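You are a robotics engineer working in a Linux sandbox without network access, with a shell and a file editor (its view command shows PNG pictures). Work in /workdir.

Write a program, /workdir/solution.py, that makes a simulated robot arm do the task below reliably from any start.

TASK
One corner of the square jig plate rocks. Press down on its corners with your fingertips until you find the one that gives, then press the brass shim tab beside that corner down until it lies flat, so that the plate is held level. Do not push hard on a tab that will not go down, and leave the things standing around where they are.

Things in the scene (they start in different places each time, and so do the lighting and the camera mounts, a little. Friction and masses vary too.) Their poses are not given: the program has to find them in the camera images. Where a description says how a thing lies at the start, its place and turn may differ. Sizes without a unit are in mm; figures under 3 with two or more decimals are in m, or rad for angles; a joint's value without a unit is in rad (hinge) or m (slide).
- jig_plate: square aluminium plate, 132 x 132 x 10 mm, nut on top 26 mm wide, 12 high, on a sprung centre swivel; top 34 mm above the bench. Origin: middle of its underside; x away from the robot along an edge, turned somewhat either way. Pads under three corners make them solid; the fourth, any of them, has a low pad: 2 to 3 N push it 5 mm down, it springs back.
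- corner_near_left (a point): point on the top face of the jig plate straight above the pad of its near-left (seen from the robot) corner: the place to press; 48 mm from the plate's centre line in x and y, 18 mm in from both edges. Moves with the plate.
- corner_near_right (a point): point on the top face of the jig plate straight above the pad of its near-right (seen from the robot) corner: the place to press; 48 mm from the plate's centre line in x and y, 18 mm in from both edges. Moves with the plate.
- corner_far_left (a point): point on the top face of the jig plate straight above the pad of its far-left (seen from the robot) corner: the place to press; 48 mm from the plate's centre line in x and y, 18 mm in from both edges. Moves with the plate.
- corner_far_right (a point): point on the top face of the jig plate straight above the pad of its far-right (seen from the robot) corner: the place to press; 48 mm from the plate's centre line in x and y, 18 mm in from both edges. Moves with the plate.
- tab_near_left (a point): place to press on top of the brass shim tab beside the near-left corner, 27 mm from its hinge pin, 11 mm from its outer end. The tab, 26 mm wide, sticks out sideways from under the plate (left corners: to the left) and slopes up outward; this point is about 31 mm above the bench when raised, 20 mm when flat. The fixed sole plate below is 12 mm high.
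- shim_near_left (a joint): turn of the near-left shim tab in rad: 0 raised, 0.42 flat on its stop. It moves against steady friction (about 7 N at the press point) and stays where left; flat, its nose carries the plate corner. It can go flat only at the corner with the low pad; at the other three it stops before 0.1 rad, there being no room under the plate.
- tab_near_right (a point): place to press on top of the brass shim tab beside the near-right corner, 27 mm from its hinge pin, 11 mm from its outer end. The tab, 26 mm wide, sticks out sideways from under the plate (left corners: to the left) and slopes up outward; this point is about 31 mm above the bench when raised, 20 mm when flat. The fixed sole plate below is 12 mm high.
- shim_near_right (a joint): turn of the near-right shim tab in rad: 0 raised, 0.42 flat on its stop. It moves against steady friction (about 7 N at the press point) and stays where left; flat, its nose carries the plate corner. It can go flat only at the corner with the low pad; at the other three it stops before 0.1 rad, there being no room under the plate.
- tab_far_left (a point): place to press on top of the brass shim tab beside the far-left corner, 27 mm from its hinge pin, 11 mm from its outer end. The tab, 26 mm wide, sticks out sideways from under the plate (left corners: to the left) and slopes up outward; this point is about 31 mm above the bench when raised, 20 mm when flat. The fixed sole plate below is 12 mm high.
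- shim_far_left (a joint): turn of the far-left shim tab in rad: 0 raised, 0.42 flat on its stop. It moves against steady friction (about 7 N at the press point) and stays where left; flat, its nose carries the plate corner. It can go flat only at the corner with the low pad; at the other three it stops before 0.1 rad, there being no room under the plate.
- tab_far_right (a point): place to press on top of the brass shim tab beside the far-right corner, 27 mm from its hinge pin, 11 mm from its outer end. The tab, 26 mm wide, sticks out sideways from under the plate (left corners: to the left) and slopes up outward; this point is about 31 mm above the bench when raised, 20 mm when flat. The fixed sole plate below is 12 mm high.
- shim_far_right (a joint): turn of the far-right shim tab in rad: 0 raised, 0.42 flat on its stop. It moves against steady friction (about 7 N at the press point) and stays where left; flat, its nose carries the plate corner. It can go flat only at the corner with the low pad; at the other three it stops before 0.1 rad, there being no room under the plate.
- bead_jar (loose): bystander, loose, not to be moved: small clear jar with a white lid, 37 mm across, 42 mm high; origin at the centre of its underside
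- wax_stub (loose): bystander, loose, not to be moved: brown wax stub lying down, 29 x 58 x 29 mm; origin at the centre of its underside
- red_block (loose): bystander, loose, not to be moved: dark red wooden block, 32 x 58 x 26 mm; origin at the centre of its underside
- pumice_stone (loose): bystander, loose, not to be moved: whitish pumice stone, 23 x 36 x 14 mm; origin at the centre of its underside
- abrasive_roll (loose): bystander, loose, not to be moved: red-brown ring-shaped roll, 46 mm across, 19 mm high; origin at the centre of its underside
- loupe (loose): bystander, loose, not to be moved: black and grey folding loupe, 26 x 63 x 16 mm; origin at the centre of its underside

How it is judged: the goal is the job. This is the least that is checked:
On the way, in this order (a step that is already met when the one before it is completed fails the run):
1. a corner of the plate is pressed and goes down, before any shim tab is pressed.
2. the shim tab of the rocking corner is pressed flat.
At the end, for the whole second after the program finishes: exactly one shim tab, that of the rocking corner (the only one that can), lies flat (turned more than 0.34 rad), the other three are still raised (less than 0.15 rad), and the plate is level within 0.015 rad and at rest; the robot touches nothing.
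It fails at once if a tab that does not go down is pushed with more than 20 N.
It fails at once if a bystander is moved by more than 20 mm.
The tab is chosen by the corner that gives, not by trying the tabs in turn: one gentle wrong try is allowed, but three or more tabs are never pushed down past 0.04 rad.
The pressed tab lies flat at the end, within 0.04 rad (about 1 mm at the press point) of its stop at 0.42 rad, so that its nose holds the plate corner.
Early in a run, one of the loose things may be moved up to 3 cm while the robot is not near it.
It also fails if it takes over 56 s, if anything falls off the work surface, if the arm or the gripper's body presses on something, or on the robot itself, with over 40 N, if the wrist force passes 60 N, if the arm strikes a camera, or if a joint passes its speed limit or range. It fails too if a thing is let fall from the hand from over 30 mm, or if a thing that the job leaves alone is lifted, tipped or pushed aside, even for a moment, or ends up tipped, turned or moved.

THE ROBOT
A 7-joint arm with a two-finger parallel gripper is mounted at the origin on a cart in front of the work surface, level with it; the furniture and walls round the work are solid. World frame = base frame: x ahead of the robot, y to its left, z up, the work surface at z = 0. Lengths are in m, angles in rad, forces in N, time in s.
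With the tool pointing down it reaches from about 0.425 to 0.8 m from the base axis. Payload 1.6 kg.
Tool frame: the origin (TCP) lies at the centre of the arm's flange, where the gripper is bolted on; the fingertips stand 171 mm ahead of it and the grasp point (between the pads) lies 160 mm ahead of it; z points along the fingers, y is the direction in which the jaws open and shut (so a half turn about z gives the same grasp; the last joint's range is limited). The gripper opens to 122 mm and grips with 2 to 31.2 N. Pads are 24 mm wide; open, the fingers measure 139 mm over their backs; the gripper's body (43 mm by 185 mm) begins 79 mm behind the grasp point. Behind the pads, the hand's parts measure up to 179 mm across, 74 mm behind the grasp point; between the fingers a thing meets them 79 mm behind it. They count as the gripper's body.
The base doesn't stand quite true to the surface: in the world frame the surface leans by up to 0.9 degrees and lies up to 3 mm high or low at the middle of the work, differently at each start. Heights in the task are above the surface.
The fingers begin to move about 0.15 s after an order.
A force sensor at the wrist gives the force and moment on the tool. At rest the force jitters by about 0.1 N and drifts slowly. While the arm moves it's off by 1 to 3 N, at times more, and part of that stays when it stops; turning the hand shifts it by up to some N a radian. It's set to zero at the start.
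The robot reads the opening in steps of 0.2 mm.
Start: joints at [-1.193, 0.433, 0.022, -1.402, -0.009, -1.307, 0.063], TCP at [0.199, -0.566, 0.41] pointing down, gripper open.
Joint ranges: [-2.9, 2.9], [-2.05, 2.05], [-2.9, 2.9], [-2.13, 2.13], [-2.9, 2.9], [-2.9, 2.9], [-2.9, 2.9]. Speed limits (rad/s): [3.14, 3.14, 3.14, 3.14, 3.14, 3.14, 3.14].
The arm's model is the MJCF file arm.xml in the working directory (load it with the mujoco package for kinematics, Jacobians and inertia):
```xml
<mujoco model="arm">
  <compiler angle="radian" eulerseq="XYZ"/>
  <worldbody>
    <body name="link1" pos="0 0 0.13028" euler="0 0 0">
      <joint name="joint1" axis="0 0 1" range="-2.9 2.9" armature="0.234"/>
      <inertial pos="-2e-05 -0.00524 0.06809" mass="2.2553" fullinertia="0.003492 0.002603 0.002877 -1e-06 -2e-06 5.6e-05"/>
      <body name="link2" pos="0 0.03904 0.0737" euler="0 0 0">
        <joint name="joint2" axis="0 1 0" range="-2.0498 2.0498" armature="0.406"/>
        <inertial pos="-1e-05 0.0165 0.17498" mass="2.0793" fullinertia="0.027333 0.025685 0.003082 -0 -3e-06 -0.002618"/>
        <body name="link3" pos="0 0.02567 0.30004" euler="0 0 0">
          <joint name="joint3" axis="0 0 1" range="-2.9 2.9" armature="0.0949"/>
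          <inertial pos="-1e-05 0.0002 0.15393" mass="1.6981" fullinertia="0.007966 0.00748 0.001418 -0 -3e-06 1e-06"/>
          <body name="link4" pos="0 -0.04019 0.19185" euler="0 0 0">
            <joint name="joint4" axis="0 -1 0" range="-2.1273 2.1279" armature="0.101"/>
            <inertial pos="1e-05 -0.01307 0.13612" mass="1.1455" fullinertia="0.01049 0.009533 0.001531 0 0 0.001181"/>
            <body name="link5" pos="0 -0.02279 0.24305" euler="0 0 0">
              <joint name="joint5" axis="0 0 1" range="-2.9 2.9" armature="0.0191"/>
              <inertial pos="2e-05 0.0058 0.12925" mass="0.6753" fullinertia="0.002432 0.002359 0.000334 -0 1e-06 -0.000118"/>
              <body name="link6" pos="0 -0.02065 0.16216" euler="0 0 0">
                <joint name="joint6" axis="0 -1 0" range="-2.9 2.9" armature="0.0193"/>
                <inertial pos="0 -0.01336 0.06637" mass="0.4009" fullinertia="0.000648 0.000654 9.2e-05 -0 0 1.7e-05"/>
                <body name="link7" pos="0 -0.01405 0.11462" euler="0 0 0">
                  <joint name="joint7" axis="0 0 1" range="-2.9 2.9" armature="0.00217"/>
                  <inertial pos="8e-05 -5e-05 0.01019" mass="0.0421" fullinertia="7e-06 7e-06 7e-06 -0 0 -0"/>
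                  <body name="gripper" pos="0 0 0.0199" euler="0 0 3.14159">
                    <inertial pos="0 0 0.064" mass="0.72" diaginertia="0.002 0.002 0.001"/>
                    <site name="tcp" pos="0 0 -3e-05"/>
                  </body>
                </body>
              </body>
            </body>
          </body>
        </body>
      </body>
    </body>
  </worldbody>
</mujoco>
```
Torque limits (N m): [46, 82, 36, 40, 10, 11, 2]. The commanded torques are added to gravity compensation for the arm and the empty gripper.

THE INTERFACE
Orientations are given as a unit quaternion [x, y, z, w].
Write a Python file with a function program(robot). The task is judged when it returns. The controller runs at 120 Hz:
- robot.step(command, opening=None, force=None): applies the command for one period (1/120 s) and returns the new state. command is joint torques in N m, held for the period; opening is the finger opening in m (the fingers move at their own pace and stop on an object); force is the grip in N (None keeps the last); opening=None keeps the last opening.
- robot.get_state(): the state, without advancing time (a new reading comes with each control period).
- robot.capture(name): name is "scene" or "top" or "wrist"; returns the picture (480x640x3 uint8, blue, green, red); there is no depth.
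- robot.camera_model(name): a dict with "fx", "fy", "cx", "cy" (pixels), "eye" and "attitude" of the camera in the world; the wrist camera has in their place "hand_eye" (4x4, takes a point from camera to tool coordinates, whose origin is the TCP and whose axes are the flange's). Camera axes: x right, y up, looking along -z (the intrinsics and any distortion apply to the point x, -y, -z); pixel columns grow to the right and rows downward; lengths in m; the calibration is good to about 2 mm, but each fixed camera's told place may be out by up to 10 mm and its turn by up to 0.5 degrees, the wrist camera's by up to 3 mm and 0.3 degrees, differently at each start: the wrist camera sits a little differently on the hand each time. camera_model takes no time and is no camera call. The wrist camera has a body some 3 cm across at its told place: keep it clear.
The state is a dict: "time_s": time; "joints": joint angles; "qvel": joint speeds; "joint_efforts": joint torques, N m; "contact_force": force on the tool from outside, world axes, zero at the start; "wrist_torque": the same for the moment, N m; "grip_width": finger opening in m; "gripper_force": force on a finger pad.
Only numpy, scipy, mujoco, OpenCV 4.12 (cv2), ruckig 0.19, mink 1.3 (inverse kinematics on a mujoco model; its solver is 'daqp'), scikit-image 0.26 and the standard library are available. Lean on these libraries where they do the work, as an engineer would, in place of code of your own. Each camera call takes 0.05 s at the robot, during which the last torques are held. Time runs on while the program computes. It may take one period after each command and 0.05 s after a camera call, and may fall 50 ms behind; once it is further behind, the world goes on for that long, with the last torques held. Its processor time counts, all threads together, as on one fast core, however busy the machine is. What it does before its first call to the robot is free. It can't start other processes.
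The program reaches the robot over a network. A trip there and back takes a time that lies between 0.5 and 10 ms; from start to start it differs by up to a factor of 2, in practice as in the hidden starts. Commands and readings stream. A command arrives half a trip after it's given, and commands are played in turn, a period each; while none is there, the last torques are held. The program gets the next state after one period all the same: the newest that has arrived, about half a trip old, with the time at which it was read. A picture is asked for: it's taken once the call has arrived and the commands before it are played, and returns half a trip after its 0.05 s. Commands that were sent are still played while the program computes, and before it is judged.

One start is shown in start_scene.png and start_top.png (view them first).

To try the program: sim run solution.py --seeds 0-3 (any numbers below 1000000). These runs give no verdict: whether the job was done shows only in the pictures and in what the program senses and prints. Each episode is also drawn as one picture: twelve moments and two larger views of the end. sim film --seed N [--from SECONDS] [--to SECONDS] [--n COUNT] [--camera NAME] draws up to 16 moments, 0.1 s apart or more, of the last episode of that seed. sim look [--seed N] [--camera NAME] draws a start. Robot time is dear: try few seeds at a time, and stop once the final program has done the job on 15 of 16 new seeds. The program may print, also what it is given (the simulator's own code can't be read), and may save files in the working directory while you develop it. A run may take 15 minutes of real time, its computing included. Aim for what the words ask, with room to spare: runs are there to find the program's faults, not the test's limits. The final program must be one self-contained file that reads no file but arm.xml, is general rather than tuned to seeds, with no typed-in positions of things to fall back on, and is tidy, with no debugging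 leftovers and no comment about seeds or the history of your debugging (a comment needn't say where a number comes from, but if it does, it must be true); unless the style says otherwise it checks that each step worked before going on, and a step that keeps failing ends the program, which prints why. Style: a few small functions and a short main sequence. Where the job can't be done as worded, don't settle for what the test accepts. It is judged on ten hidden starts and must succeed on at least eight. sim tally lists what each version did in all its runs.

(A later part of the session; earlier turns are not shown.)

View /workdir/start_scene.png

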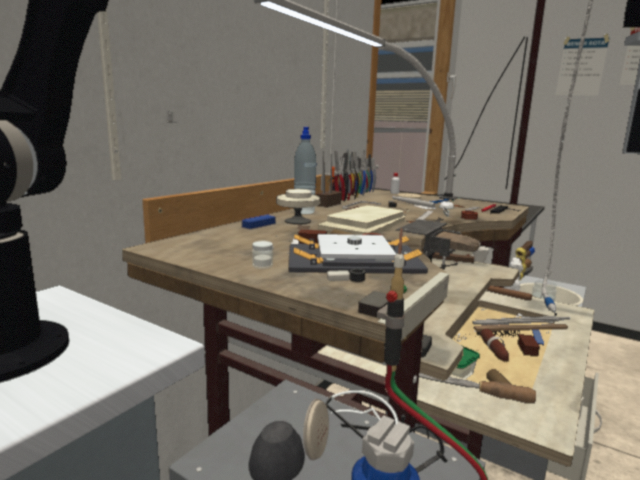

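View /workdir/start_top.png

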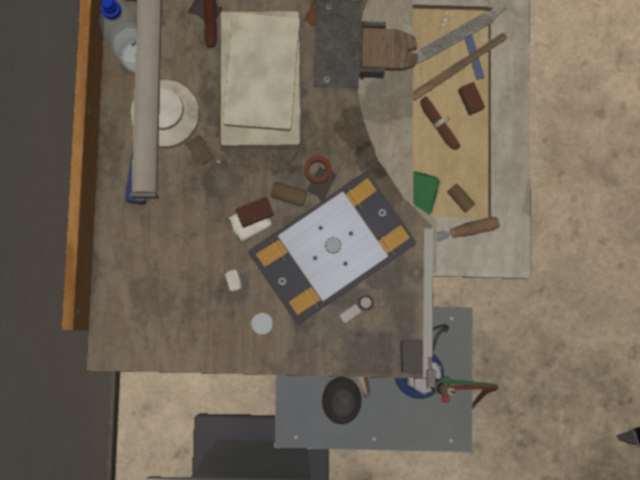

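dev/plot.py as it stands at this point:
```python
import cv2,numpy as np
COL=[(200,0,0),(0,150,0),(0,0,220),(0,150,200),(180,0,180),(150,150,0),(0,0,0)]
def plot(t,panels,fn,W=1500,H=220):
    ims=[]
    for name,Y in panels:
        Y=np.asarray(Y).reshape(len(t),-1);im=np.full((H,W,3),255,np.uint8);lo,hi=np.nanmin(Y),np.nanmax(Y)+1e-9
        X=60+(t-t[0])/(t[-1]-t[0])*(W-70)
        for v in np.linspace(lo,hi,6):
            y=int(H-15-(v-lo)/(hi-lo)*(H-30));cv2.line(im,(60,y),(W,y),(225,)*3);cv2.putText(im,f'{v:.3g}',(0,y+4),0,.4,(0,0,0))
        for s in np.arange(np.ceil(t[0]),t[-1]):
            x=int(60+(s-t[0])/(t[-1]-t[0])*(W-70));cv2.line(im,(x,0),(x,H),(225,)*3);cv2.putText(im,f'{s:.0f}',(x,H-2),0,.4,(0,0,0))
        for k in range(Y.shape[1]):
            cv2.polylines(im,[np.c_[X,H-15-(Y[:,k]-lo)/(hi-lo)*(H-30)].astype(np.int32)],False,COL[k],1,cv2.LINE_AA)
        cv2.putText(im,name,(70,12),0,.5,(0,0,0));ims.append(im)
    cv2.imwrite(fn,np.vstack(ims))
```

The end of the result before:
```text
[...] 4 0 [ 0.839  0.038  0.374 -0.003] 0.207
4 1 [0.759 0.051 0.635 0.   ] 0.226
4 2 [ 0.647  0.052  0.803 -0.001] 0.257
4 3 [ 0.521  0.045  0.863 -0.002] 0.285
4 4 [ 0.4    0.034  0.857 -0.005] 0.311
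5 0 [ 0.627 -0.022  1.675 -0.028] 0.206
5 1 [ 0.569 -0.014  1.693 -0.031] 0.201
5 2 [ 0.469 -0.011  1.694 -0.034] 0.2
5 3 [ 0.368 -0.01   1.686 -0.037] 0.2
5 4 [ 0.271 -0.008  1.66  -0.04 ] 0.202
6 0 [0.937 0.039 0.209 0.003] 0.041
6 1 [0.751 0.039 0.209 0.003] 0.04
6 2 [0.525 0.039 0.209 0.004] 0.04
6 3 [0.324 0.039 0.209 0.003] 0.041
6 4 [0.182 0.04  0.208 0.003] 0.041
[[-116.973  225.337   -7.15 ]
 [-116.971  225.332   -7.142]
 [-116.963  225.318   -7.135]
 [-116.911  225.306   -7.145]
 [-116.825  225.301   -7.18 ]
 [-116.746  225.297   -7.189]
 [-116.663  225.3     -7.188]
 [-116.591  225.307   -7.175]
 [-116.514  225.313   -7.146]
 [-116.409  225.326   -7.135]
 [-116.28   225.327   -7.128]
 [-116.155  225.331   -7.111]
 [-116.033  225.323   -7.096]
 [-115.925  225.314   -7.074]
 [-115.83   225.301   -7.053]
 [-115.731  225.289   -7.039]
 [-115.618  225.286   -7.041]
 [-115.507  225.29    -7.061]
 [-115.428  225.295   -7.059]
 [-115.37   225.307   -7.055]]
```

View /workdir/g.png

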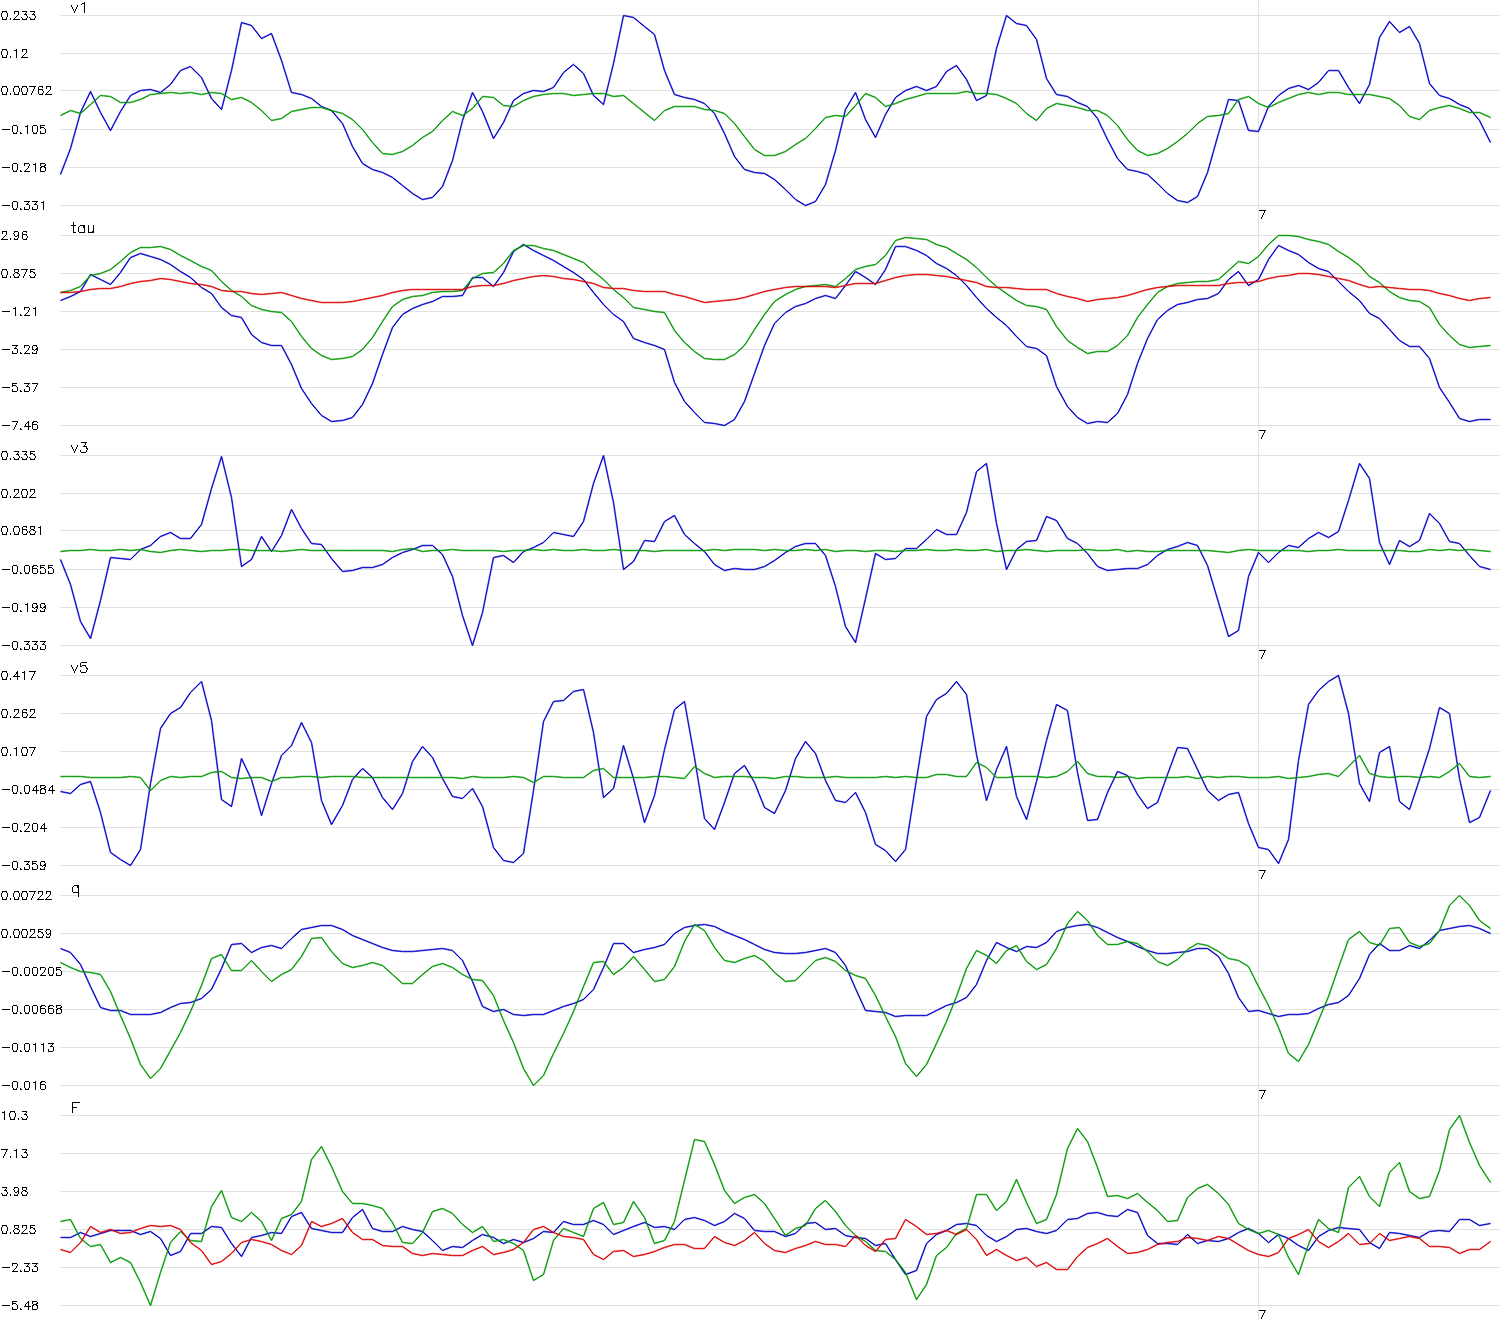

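```bash
cd /workdir; cat > dev/vis.py <<'E'
import cv2
import numpy as np
from scipy.optimize import least_squares
from scipy.spatial.transform import Rotation
PLATE_HALF=0.066; PLATE_TOP=0.034; PAD=0.048; TAB_OUT=0.099
class Failure(Exception): pass
def on_jig(jig, x, y, z):
    """World points for coordinates along the jig's axes; jig is (x, y, yaw)."""
    c, s = np.cos(jig[2]), np.sin(jig[2])
    return np.stack(np.broadcast_arrays(jig[0] + c * x - s * y, jig[1] + s * x + c * y, z), axis=-1)

class View:
    def __init__(self, image, camera, tool=None):
        self.image, self.camera = image, camera
        if "hand_eye" in camera:
            pose = tool @ camera["hand_eye"]
            self.axes, self.eye = pose[:3, :3], pose[:3, 3]
        else:
            self.axes, self.eye = Rotation.from_quat(camera["attitude"]).as_matrix(), np.array(camera["eye"])
    def colours(self, points):
        p = (points - self.eye) @ self.axes
        u = self.camera["cx"] - self.camera["fx"] * p[..., 0] / p[..., 2]
        v = self.camera["cy"] + self.camera["fy"] * p[..., 1] / p[..., 2]
        return cv2.remap(self.image, np.float32(u), np.float32(v), cv2.INTER_LINEAR)

def find_jig(view):
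    cell=0.004
    x, y = np.abs(np.mgrid[-17:18, -28:29] * cell)
    template = np.full(x.shape + (3,), 65, np.uint8)
    template[(abs(x - PAD) < 0.013) & (y < 0.110)] = (55, 125, 170)
    template[(x < PLATE_HALF) & (y < PLATE_HALF)] = 170
    x, y = np.mgrid[-90:91, -90:91] * cell
    best = (-1, None)
    for yaw in np.radians(np.arange(-60, 61, 4)):
        frame=(*view.eye[:2], yaw)
        points = on_jig(frame, x, y, PLATE_TOP)
        _, score, _, (col, row) = cv2.minMaxLoc(cv2.matchTemplate(view.colours(points), template, cv2.TM_CCOEFF_NORMED))
        if score > best[0]:
            best = score, np.r_[points[row + 17, col + 28, :2], yaw]
    return best
def fit(view,jig,search=0.010):
    out, along = np.meshgrid(PLATE_HALF + np.arange(-search, search, 0.0005), np.linspace(-0.055, 0.055, 23))
    sides=[(out,along),(-out,along),(along,out),(along,-out)]
    points=np.concatenate([on_jig(jig,x,y,PLATE_TOP) for x,y in sides])
    blue=view.colours(points)[...,0].astype(float)
    edge=points[np.arange(len(points)),np.argmax(blue[:,:-4]-blue[:,4:],axis=1)+2]
    def res(p):
        local=(edge[:,:2]-p[:2])@Rotation.from_euler('z',p[2]).as_matrix()[:2,:2]
        return np.abs(local).max(axis=1)-p[3]
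    r=least_squares(res,np.r_[jig,PLATE_HALF],loss='soft_l1',f_scale=0.0005)
    return r.x,np.mean(abs(r.fun)<0.001)
E
python - <<'E'
import sys,pickle,time; sys.path.insert(0,'dev')
from vis import *
np.set_printoptions(precision=4,suppress=True)
o,L=pickle.load(open('dev/p1.pkl','rb'))
for k in [1,2,3]+list(range(5,17)):
    v=View(cv2.imread(f'pics/look_{k}.png'),o[0][1]);t=time.process_time();s,j=find_jig(v);print(k,round(s,2),j,time.process_time()-t,fit(v,j))
s,j=find_jig(View(*o[0]))
ims=[]
for k in (1,2,3):
    v=View(*o[k]); r=fit(v,j,0.02);print(r);r=fit(v,r[0][:3],0.005);print(r,v.eye)
    x,y=np.mgrid[0.09:-0.09:-0.00025,0.13:-0.13:-0.00025]
    if k==1:
      for z in (0.034,0.02): ims.append(v.colours(on_jig(r[0],x,y,z)))
cv2.imwrite('m.png',np.vstack(ims))
E
```

View /workdir/m.png

```text
1 0.93 [ 0.4999 -0.0994 -0.2793] 0.10446367899999998 (array([ 0.4998, -0.1   , -0.3145,  0.0653]), np.float64(1.0))
2 0.93 [ 0.4916 -0.1018 -0.0698] 0.10134983099999995 (array([ 0.4916, -0.1013, -0.097 ,  0.0643]), np.float64(1.0))
3 0.93 [ 0.5094 -0.1581  0.2094] 0.11627369500000007 (array([ 0.508 , -0.1584,  0.2034,  0.0645]), np.float64(1.0))
5 0.94 [ 0.4519 -0.1376  0.2094] 0.10002476100000002 (array([ 0.4535, -0.1373,  0.1894,  0.0657]), np.float64(1.0))
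6 0.91 [ 0.4887 -0.0856 -0.0698] 0.11582321600000012 (array([ 0.49  , -0.0838, -0.0449,  0.0642]), np.float64(0.9782608695652174))
7 0.93 [ 0.484  -0.1164  0.2793] 0.10208664 (array([ 0.4828, -0.1174,  0.2529,  0.0645]), np.float64(1.0))
8 0.94 [ 0.5186 -0.1064  0.2793] 0.11668747499999998 (array([ 0.5181, -0.1063,  0.2548,  0.066 ]), np.float64(1.0))
9 0.94 [ 0.4314 -0.0803 -0.2094] 0.09570775300000012 (array([ 0.4318, -0.0793, -0.2368,  0.0649]), np.float64(1.0))
10 0.92 [ 0.5271 -0.1257  0.2094] 0.11503840499999995 (array([ 0.5256, -0.1241,  0.2158,  0.0644]), np.float64(1.0))
11 0.92 [ 0.4939 -0.1218  0.2793] 0.10171522100000008 (array([ 0.4936, -0.1207,  0.3036,  0.0638]), np.float64(1.0))
12 0.93 [ 0.4619 -0.128   0.1396] 0.11546001500000003 (array([ 0.4606, -0.1294,  0.1358,  0.0654]), np.float64(1.0))
13 0.93 [ 0.4732 -0.1385 -0.6981] 0.10183290099999986 (array([ 0.4752, -0.1377, -0.7147,  0.0643]), np.float64(1.0))
14 0.94 [ 0.5246 -0.114   0.2094] 0.11987025399999984 (array([ 0.5257, -0.1141,  0.1797,  0.0655]), np.float64(1.0))
15 0.94 [ 0.44   -0.1133 -0.4189] 0.10237231100000033 (array([ 0.44  , -0.1128, -0.3905,  0.0658]), np.float64(1.0))
16 0.95 [ 0.4857 -0.1247  0.1396] 0.11828084400000005 (array([ 0.4863, -0.1265,  0.1551,  0.0659]), np.float64(1.0))
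(array([ 0.5093, -0.1095, -0.2992,  0.0664]), np.float64(0.358695652173913))
(array([ 0.5088, -0.1096, -0.3166,  0.0661]), np.float64(0.4891304347826087)) [ 0.5387 -0.0902  0.3408]
(array([ 0.5103, -0.1127, -0.3089,  0.0651]), np.float64(0.9347826086956522))
(array([ 0.5104, -0.1127, -0.3089,  0.065 ]), np.float64(0.9891304347826086)) [ 0.5099 -0.1369  0.3403]
(array([ 0.5033, -0.112 , -0.31  ,  0.0654]), np.float64(0.8260869565217391))
(array([ 0.5032, -0.1123, -0.3116,  0.0652]), np.float64(1.0)) [ 0.4901 -0.0561  0.3408]
```

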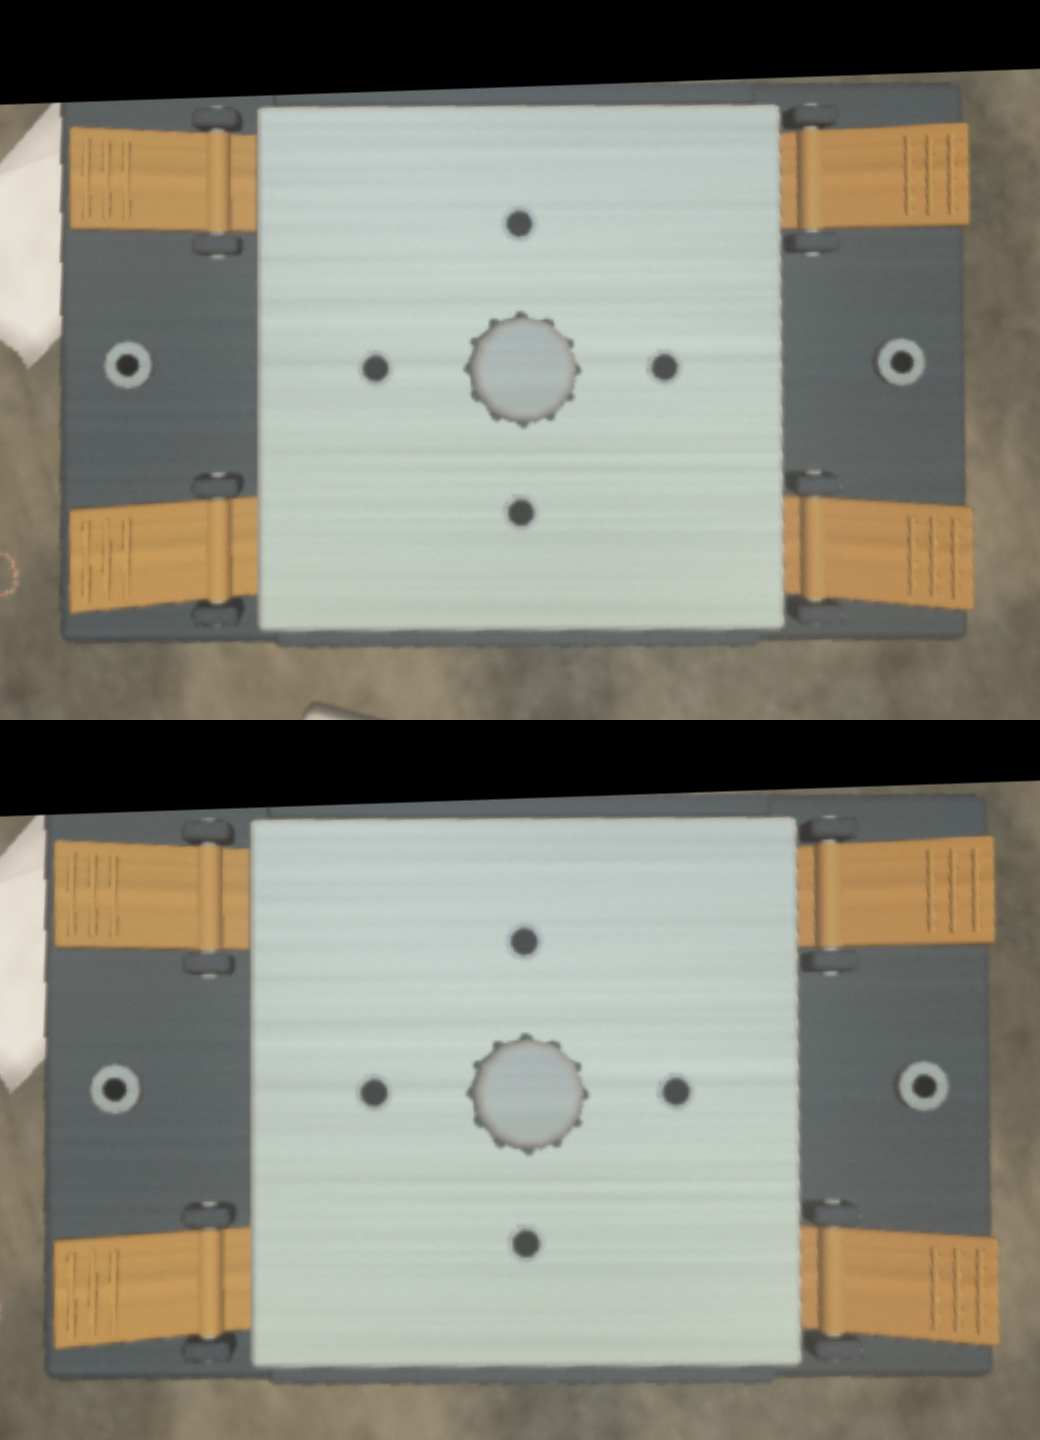

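```bash
cd /workdir; cat > solution.py <<'E'
"""Find the rocking corner of the jig plate by touch and press its shim tab flat."""
import cv2
import mink
import mujoco
import numpy as np
import ruckig
from scipy.optimize import least_squares
from scipy.spatial.transform import Rotation

DT = 1 / 120
FINGER_LENGTH = 0.171

# The jig, in m: distances from its centre lines and heights above the bench.
PLATE_HALF, PLATE_TOP = 0.066, 0.034
PAD_OUT = 0.048
TAB_OUT, TAB_FLAT = 0.103, 0.020
CORNERS = {"near-left": (-1, 1), "far-left": (1, 1), "far-right": (1, -1), "near-right": (-1, -1)}

# Fingertip heights in m and pressing forces in N.
LOOK_HEIGHT, TRAVEL_HEIGHT, FEEL_HEIGHT = 0.21, 0.065, 0.047
FEEL_SPEED = 0.010
CORNER_FORCE, TAB_FORCE = 7.0, 13.0

# Joint servo gains and the friction fed forward.
KP = np.array([300, 600, 150, 250, 30, 35, 4.0])
KD = np.array([18, 30, 7, 9, 1.2, 1.2, 0.12])
FRICTION = np.array([1.0, 3.5, 0.8, 1.5, 0.2, 0.2, 0.04])
INTEGRAL_RATE, BLEND_RATE = 3.0, 4.0


class Failure(Exception):
    """A step of the job did not work."""


def profile(start, goal, speed, acceleration):
    """Yield one point per control period of a smooth, straight move."""
    n = len(start)
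    move = ruckig.InputParameter(n)
    move.current_position, move.target_position = list(start), list(goal)
    move.max_velocity, move.max_acceleration = [speed] * n, [acceleration] * n
    move.max_jerk = [6 * acceleration] * n
    move.synchronization = ruckig.Synchronization.Phase
    path = ruckig.Trajectory(n)
    ruckig.Ruckig(n).calculate(move, path)
    for t in np.arange(DT, path.duration + DT, DT):
        yield np.array(path.at_time(min(t, path.duration))[0])


class Arm:
    """Position control of the shut fingertips, with the tool pointing down."""

    def __init__(self, robot):
        self.model = mujoco.MjModel.from_xml_path("arm.xml")
        self.model.opt.gravity[:] = 0
        self.data = mujoco.MjData(self.model)
        self.ik = mink.Configuration(self.model)
        self.reach = mink.FrameTask("tcp", "site", position_cost=1.0, orientation_cost=1.0)
        self.elbow_up = mink.PostureTask(self.model, cost=[0, 0, 0.1, 0, 0, 0, 0])
        self.elbow_up.set_target(np.zeros(7))
        self.robot, self.state = robot, robot.get_state()
        self.target, self.speed = np.array(self.state["joints"]), np.zeros(7)
        self.motor, self.integral = self.target.copy(), np.zeros(7)

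    def tool(self, joints=None):
        """Tool pose (4x4) for the given joint angles, by default the measured ones."""
        self.data.qpos[:] = self.state["joints"] if joints is None else joints
        mujoco.mj_kinematics(self.model, self.data)
        site, pose = self.data.site("tcp"), np.eye(4)
        pose[:3, :3], pose[:3, 3] = site.xmat.reshape(3, 3), site.xpos
        return pose

    def tip(self, joints=None):
        return self.tool(joints)[:3] @ [0, 0, FINGER_LENGTH, 1]

    def solve(self, tip, yaw, iterations=1):
        """Joint angles that put the fingertips at tip."""
        turn = mink.SO3.from_rpy_radians(np.pi, 0, yaw)
        self.reach.set_target(mink.SE3.from_rotation_and_translation(turn, tip + [0, 0, FINGER_LENGTH]))
        self.ik.update(self.target)
        for _ in range(iterations):
            change = mink.solve_ik(self.ik, [self.reach, self.elbow_up], 1.0, "daqp", damping=1e-6)
            self.ik.integrate_inplace(change, 1.0)
        return self.ik.q

    def servo(self, target):
        """Track the joint target for one period.

        The joints have play, so the loop is closed on an angle that follows the
        speed reading at once and the angle reading only slowly.
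        """
        speed = (target - self.target) / DT
        self.data.qpos[:], self.data.qvel[:] = target, speed
        self.data.qacc[:] = np.clip((speed - self.speed) / DT, -3, 3)
        mujoco.mj_inverse(self.model, self.data)
        spring = KP * (self.target - self.motor)
        self.integral += INTEGRAL_RATE * DT * spring
        torque = (self.data.qfrc_inverse + FRICTION * np.tanh(speed / 0.01)
                  + spring + self.integral + KD * (speed - self.state["qvel"]))
        self.target, self.speed = target, speed
        self.state = self.robot.step(torque, opening=0.0)
        self.motor += DT * (self.state["qvel"] + BLEND_RATE * (self.state["joints"] - self.motor))

    def hold(self, seconds):
        for _ in range(round(seconds / DT)):
            self.servo(self.target)

    def swing_to(self, tip, yaw):
        for joints in profile(self.target, self.solve(tip, yaw, 20), 0.9, 1.5):
            self.servo(joints)

    def line_to(self, tip, yaw):
        for point in profile(self.tip(self.target), tip, 0.18, 0.5):
            self.servo(self.solve(point, yaw))


class View:
    """A picture together with the pose of the camera that took it."""

    def __init__(self, arm, name):
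        self.camera = arm.robot.camera_model(name)
        if name == "wrist":
            pose = arm.tool() @ self.camera["hand_eye"]
            self.axes, self.eye = pose[:3, :3], pose[:3, 3]
        else:
            self.axes = Rotation.from_quat(self.camera["attitude"]).as_matrix()
            self.eye = np.array(self.camera["eye"])
        self.image = arm.robot.capture(name)

    def colours(self, points):
        """The colours seen at a grid of world points."""
        x, y, z = np.moveaxis((points - self.eye) @ self.axes, -1, 0)
        u = self.camera["cx"] - self.camera["fx"] * x / z
        v = self.camera["cy"] + self.camera["fy"] * y / z
        return cv2.remap(self.image, np.float32(u), np.float32(v), cv2.INTER_LINEAR,
                         borderMode=cv2.BORDER_REPLICATE)


def on_jig(jig, x, y, z):
    """World points for coordinates along the axes of the jig, whose pose is (x, y, yaw)."""
    c, s = np.cos(jig[2]), np.sin(jig[2])
    return np.stack(np.broadcast_arrays(jig[0] + c * x - s * y, jig[1] + s * x + c * y, z), axis=-1)


def match_jig(view, radius, yaws):
    """Rough jig pose and match score: slide a drawing of the jig over the bench below the camera."""
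    cell, rows, cols = 0.004, 17, 28
    x, y = np.abs(np.mgrid[-rows:rows + 1, -cols:cols + 1] * cell)
    drawing = np.full(x.shape + (3,), 65, np.uint8)
    drawing[abs(x - PAD_OUT) < 0.013] = (55, 125, 170)
    drawing[(x < PLATE_HALF) & (y < PLATE_HALF)] = 170
    x, y = np.mgrid[-radius:radius:cell, -radius:radius:cell]
    matches = []
    for yaw in yaws:
        points = on_jig((*view.eye[:2], yaw), x, y, PLATE_TOP)
        scores = cv2.matchTemplate(view.colours(points), drawing, cv2.TM_CCOEFF_NORMED)
        _, score, _, (col, row) = cv2.minMaxLoc(scores)
        matches.append((np.r_[points[row + rows, col + cols, :2], yaw], score))
    return max(matches, key=lambda match: match[1])


def fit_plate(view, jig):
    """Refine the pose by fitting a square to the plate's edges; also say if it fits."""
    out, along = np.meshgrid(PLATE_HALF + np.arange(-0.008, 0.008, 0.0005), np.linspace(-0.055, 0.055, 23))
    sides = (out, along), (-out, along), (along, out), (along, -out)
    points = np.concatenate([on_jig(jig, x, y, PLATE_TOP) for x, y in sides])
    blue = view.colours(points)[..., 0].astype(float)
    steepest = np.argmax(blue[:, :-4] - blue[:, 4:], axis=1) + 2
    edge = points[np.arange(len(points)), steepest]

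    def misfit(p):
        local = Rotation.from_euler("z", -p[2]).apply(edge - [p[0], p[1], 0])
        return np.abs(local[:, :2]).max(axis=1) - p[3]

    fit = least_squares(misfit, np.r_[jig, PLATE_HALF], loss="soft_l1", f_scale=0.0005)
    return fit.x[:3], np.mean(abs(fit.fun) < 0.0015) > 0.7 and abs(fit.x[3] - PLATE_HALF) < 0.004


def locate_jig(arm, camera, radius, yaws):
    for _ in range(3):
        arm.hold(0.4)
        view = View(arm, camera)
        jig, score = match_jig(view, radius, yaws)
        jig, fits = fit_plate(view, jig)
        if score > 0.6 and fits:
            print(f"{camera} camera: jig at {jig.round(4)}, match {score:.2f}")
            return jig
    raise Failure(f"the {camera} camera does not show the jig")


def press(arm, jig, x, y, force, floor):
    """Press down at (x, y) on the jig until it resists with force; return the fingertip height then."""
    arm.line_to(on_jig(jig, x, y, TRAVEL_HEIGHT), jig[2])
    arm.line_to(on_jig(jig, x, y, FEEL_HEIGHT), jig[2])
    arm.hold(0.2)
    readings, height = [], None
    for point in profile(arm.tip(arm.target), on_jig(jig, x, y, floor - 0.02), FEEL_SPEED, 0.2):
        arm.servo(arm.solve(point, jig[2]))
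        readings.append(arm.state["contact_force"][2])
        if np.mean(readings[-6:]) - np.median(readings[:36]) > force:
            height = arm.tip()[2]
            break
        if arm.tip()[2] < floor:
            break
    arm.line_to(on_jig(jig, x, y, TRAVEL_HEIGHT), jig[2])
    return height


def program(robot):
    arm = Arm(robot)
    jig = locate_jig(arm, "top", 0.36, np.radians(np.arange(-60, 61, 4)))
    arm.swing_to(on_jig(jig, -0.03, 0, LOOK_HEIGHT), jig[2])
    jig = locate_jig(arm, "wrist", 0.2, [jig[2]])
    h = {n: press(arm, jig, PAD_OUT * x, PAD_OUT * y, CORNER_FORCE, 0.018) for n, (x, y) in CORNERS.items()}
    print(h)
    n = min(h, key=h.get)
    x, y = CORNERS[n]
    print(n, press(arm, jig, PAD_OUT * x, TAB_OUT * y, TAB_FORCE, 0.010))
    arm.line_to(on_jig(jig, -0.03, 0, LOOK_HEIGHT), jig[2])
    jig = locate_jig(arm, "wrist", 0.2, [jig[2]])
E
cat > dev/wrap.py <<'E'

import pickle, os, time
_program=program; _servo=Arm.servo; LOG=[]; PICS=[]
def _s(self,t):
    _servo(self,t); s=self.state
    LOG.append(np.r_[s["time_s"],0,t,s["joints"],s["qvel"],self.integral,s["contact_force"],self.tip(t),self.tip(),s["wrist_torque"]])
Arm.servo=_s
_vi=View.__init__
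def _v(self,arm,name):
    _vi(self,arm,name); PICS.append(dict(self.__dict__))
View.__init__=_v
_press=press
def press(arm,jig,*a,**k):
    r=_press(arm,jig,*a,**k); PR.append((arm.state["time_s"],a,r)); return r
PR=[]
def program(robot):
    try: _program(robot)
    finally:
        key="%.5f"%robot.camera_model("top")["eye"][0]; print("log",key)
        pickle.dump((PICS,np.array(LOG),PR),open(f"/workdir/dev/log_{key}.pkl","wb"))
E
cat > dev/show.py <<'E'
import sys; sys.path.insert(0,'dev')
from plot import *; import pickle
P,L,PR=pickle.load(open(f'dev/log_{sys.argv[1]}.pkl','rb'))
if len(sys.argv)>2: L=L[(L[:,0]>float(sys.argv[2]))&(L[:,0]<float(sys.argv[3]))]
plot(L[:,0],[('e',L[:,2:9]-L[:,9:16]),('int',L[:,23:30]),('Fxy',L[:,30:32]),('Fz',L[:,32]),('tip err',1e3*(L[:,33:36]-L[:,36:39])),('z',1e3*np.minimum(L[:,[35,38]],0.066))],'g.png',W=1800)
E
cat solution.py dev/wrap.py > t.py; sim run t.py --seeds 1
```

```text
seed 1: ran (29.52 s, 0.09 s of it while the program computed)
  peaks (forces smoothed over 0.04 s; joint_speed as a share of its limit): {'wrist_N': 14.77, 'joint_speed': 0.31}
  printed:
    top camera: jig at [ 0.4998 -0.1    -0.3142], match 0.93
    wrist camera: jig at [ 0.507  -0.1089 -0.3126], match 0.92
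    {'near-left': np.float64(0.030476212878656234), 'far-left': np.float64(0.03347906947400353), 'far-right': np.float64(0.033935736659131105), 'near-right': np.float64(0.034960553462554556)}
    near-left 0.019795401796260464
    wrist camera: jig at [ 0.5071 -0.109  -0.3114], match 0.91
    log 0.44169
seed 1 drawn, picture: /workdir/pics/film_3_1.png
1 run
```

```bash
cd /workdir; python dev/show.py 0.44169
```

View /workdir/g.png

View /workdir/pics/film_3_1.png

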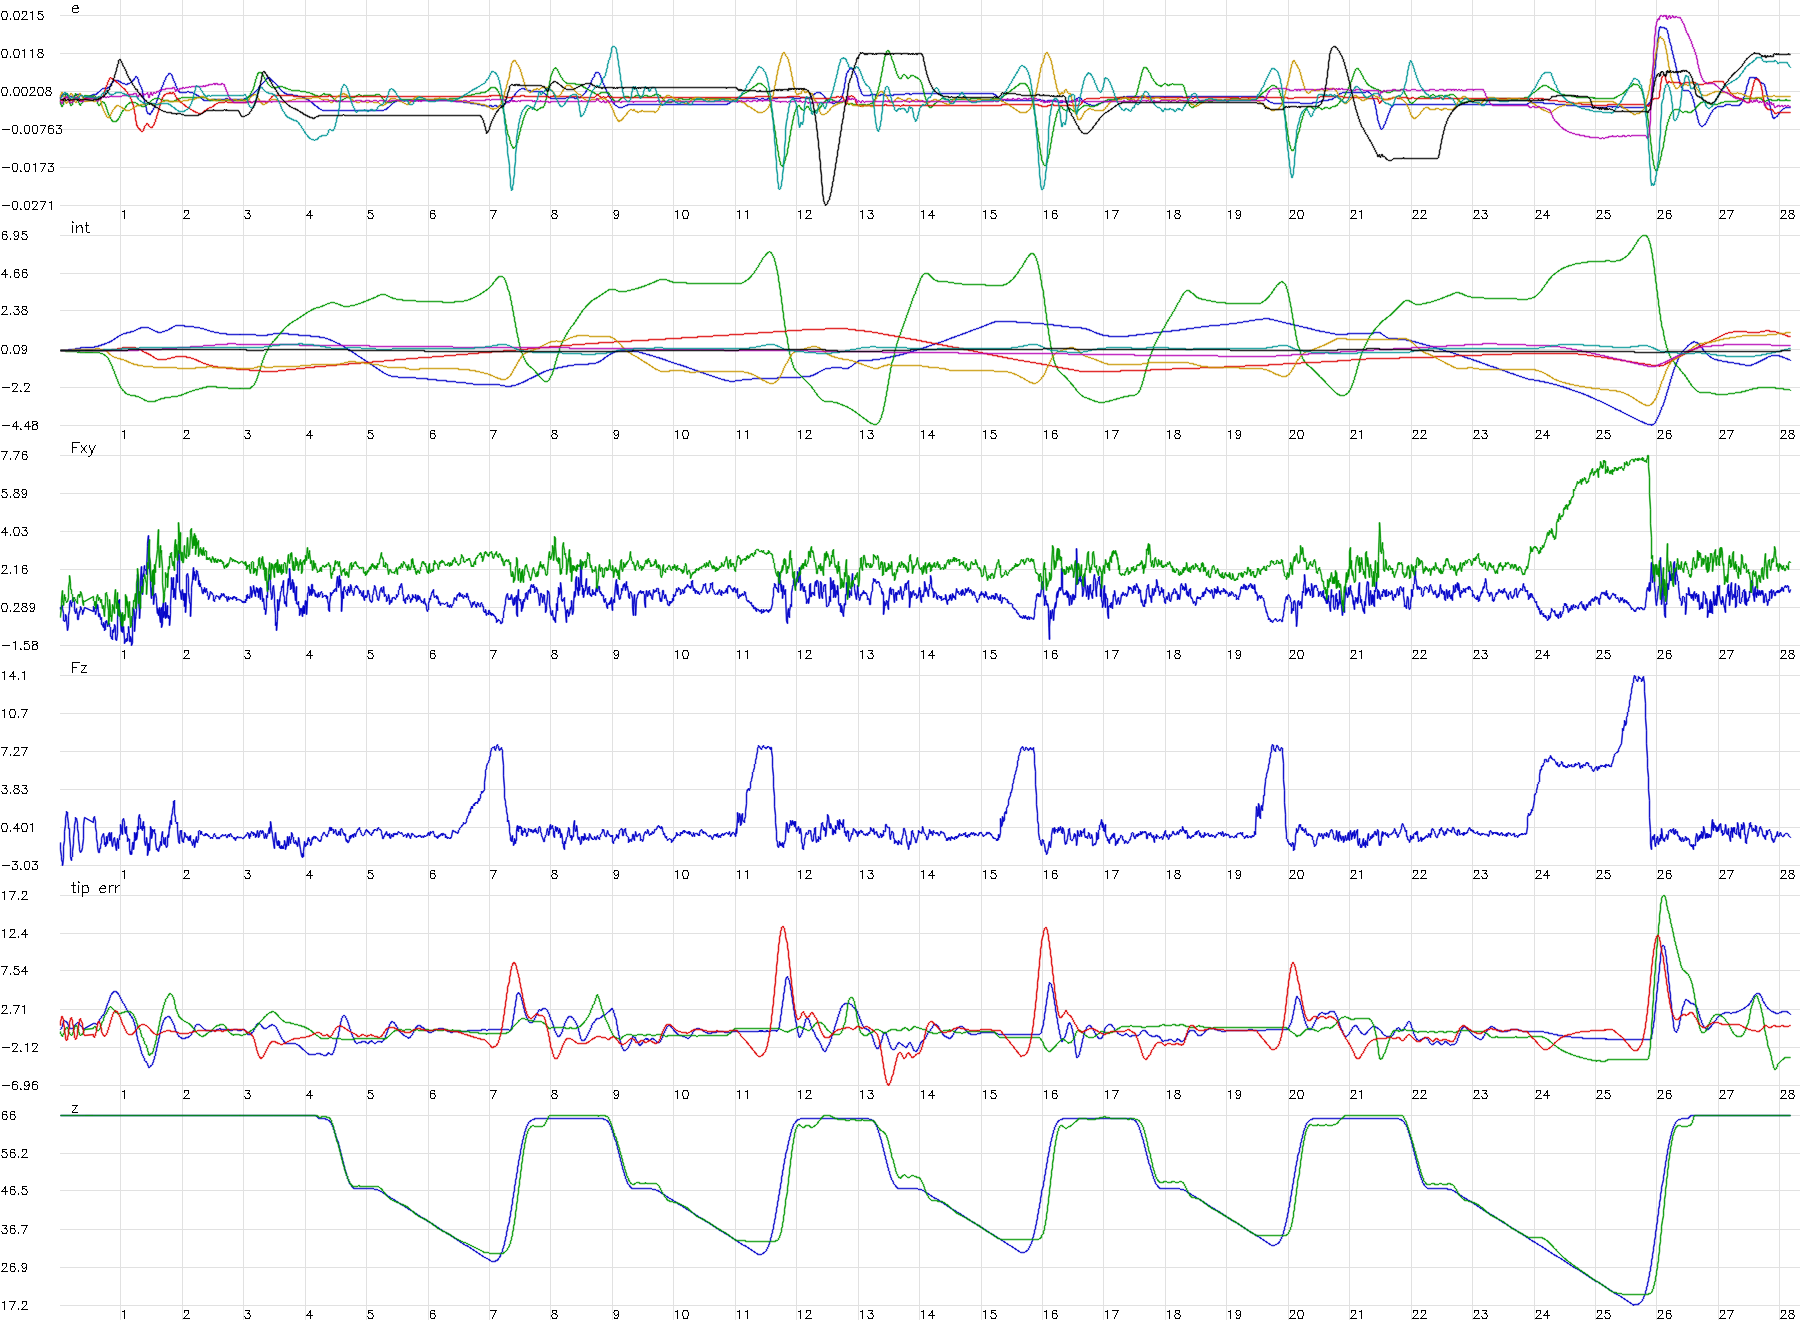

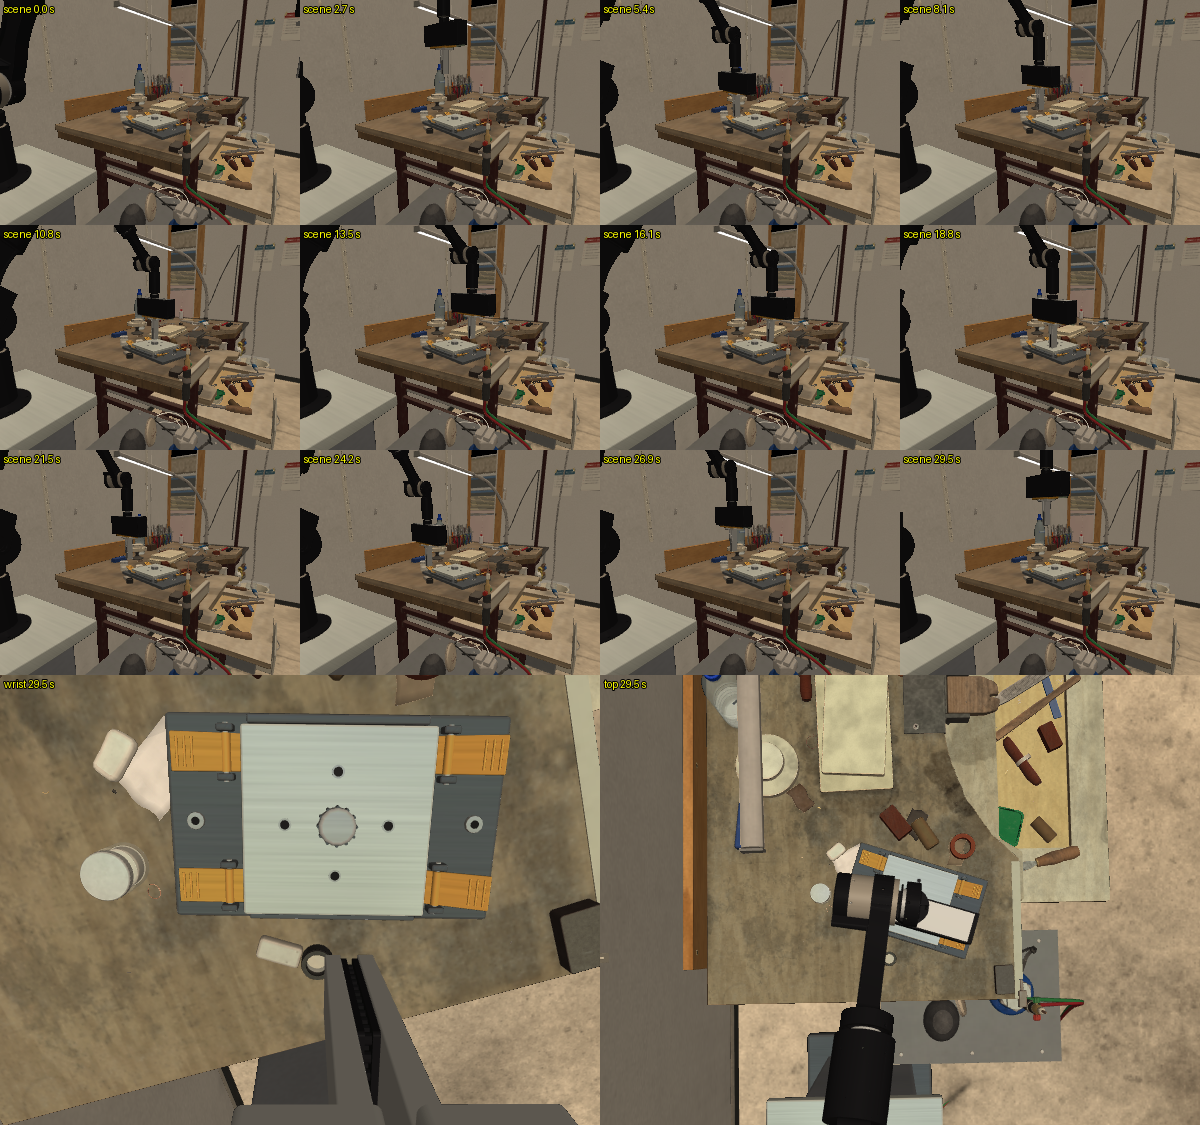

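```bash
cd /workdir; cat > dev/fz.py <<'E'
import sys; sys.path.insert(0,'dev')
from plot import *; import pickle
from scipy.ndimage import uniform_filter1d as uf
ims=[]
for key in sys.argv[1:]:
    P,L,PR=pickle.load(open(f'dev/log_{key}.pkl','rb'))
    im=np.full((450,900,3),255,np.uint8);t0=0
    for f in range(-2,16,2): cv2.line(im,(0,400-f*25),(900,400-f*25),(225,)*3);cv2.putText(im,str(f),(0,400-f*25),0,.4,(0,0,0))
    for z in range(12,50,2): cv2.line(im,((50-z)*23,0),((50-z)*23,450),(225,)*3);cv2.putText(im,str(z),((50-z)*23,445),0,.4,(0,0,0))
    for k,(t,a,r) in enumerate(PR):
        S=L[(L[:,0]>t0)&(L[:,0]<t)];t0=t;i=np.argmin(S[:,35]);S=S[:i];S=S[S[:,35]<0.0469]
        F=S[:,32]-np.median(S[:36,32])
        cv2.polylines(im,[np.c_[(50-S[:,38]*1e3)*23,400-F*25].astype(np.int32)],False,COL[k%7],1,cv2.LINE_AA)
    cv2.putText(im,key,(40,20),0,.6,(0,0,0));ims.append(im)
if len(ims)>1:
    if len(ims)%2: ims.append(ims[0]*0)
    ims=[np.hstack(ims[i:i+2]) for i in range(0,len(ims),2)]
cv2.imwrite('g.png',np.vstack(ims))
E
python dev/fz.py 0.44169
```

View /workdir/g.png

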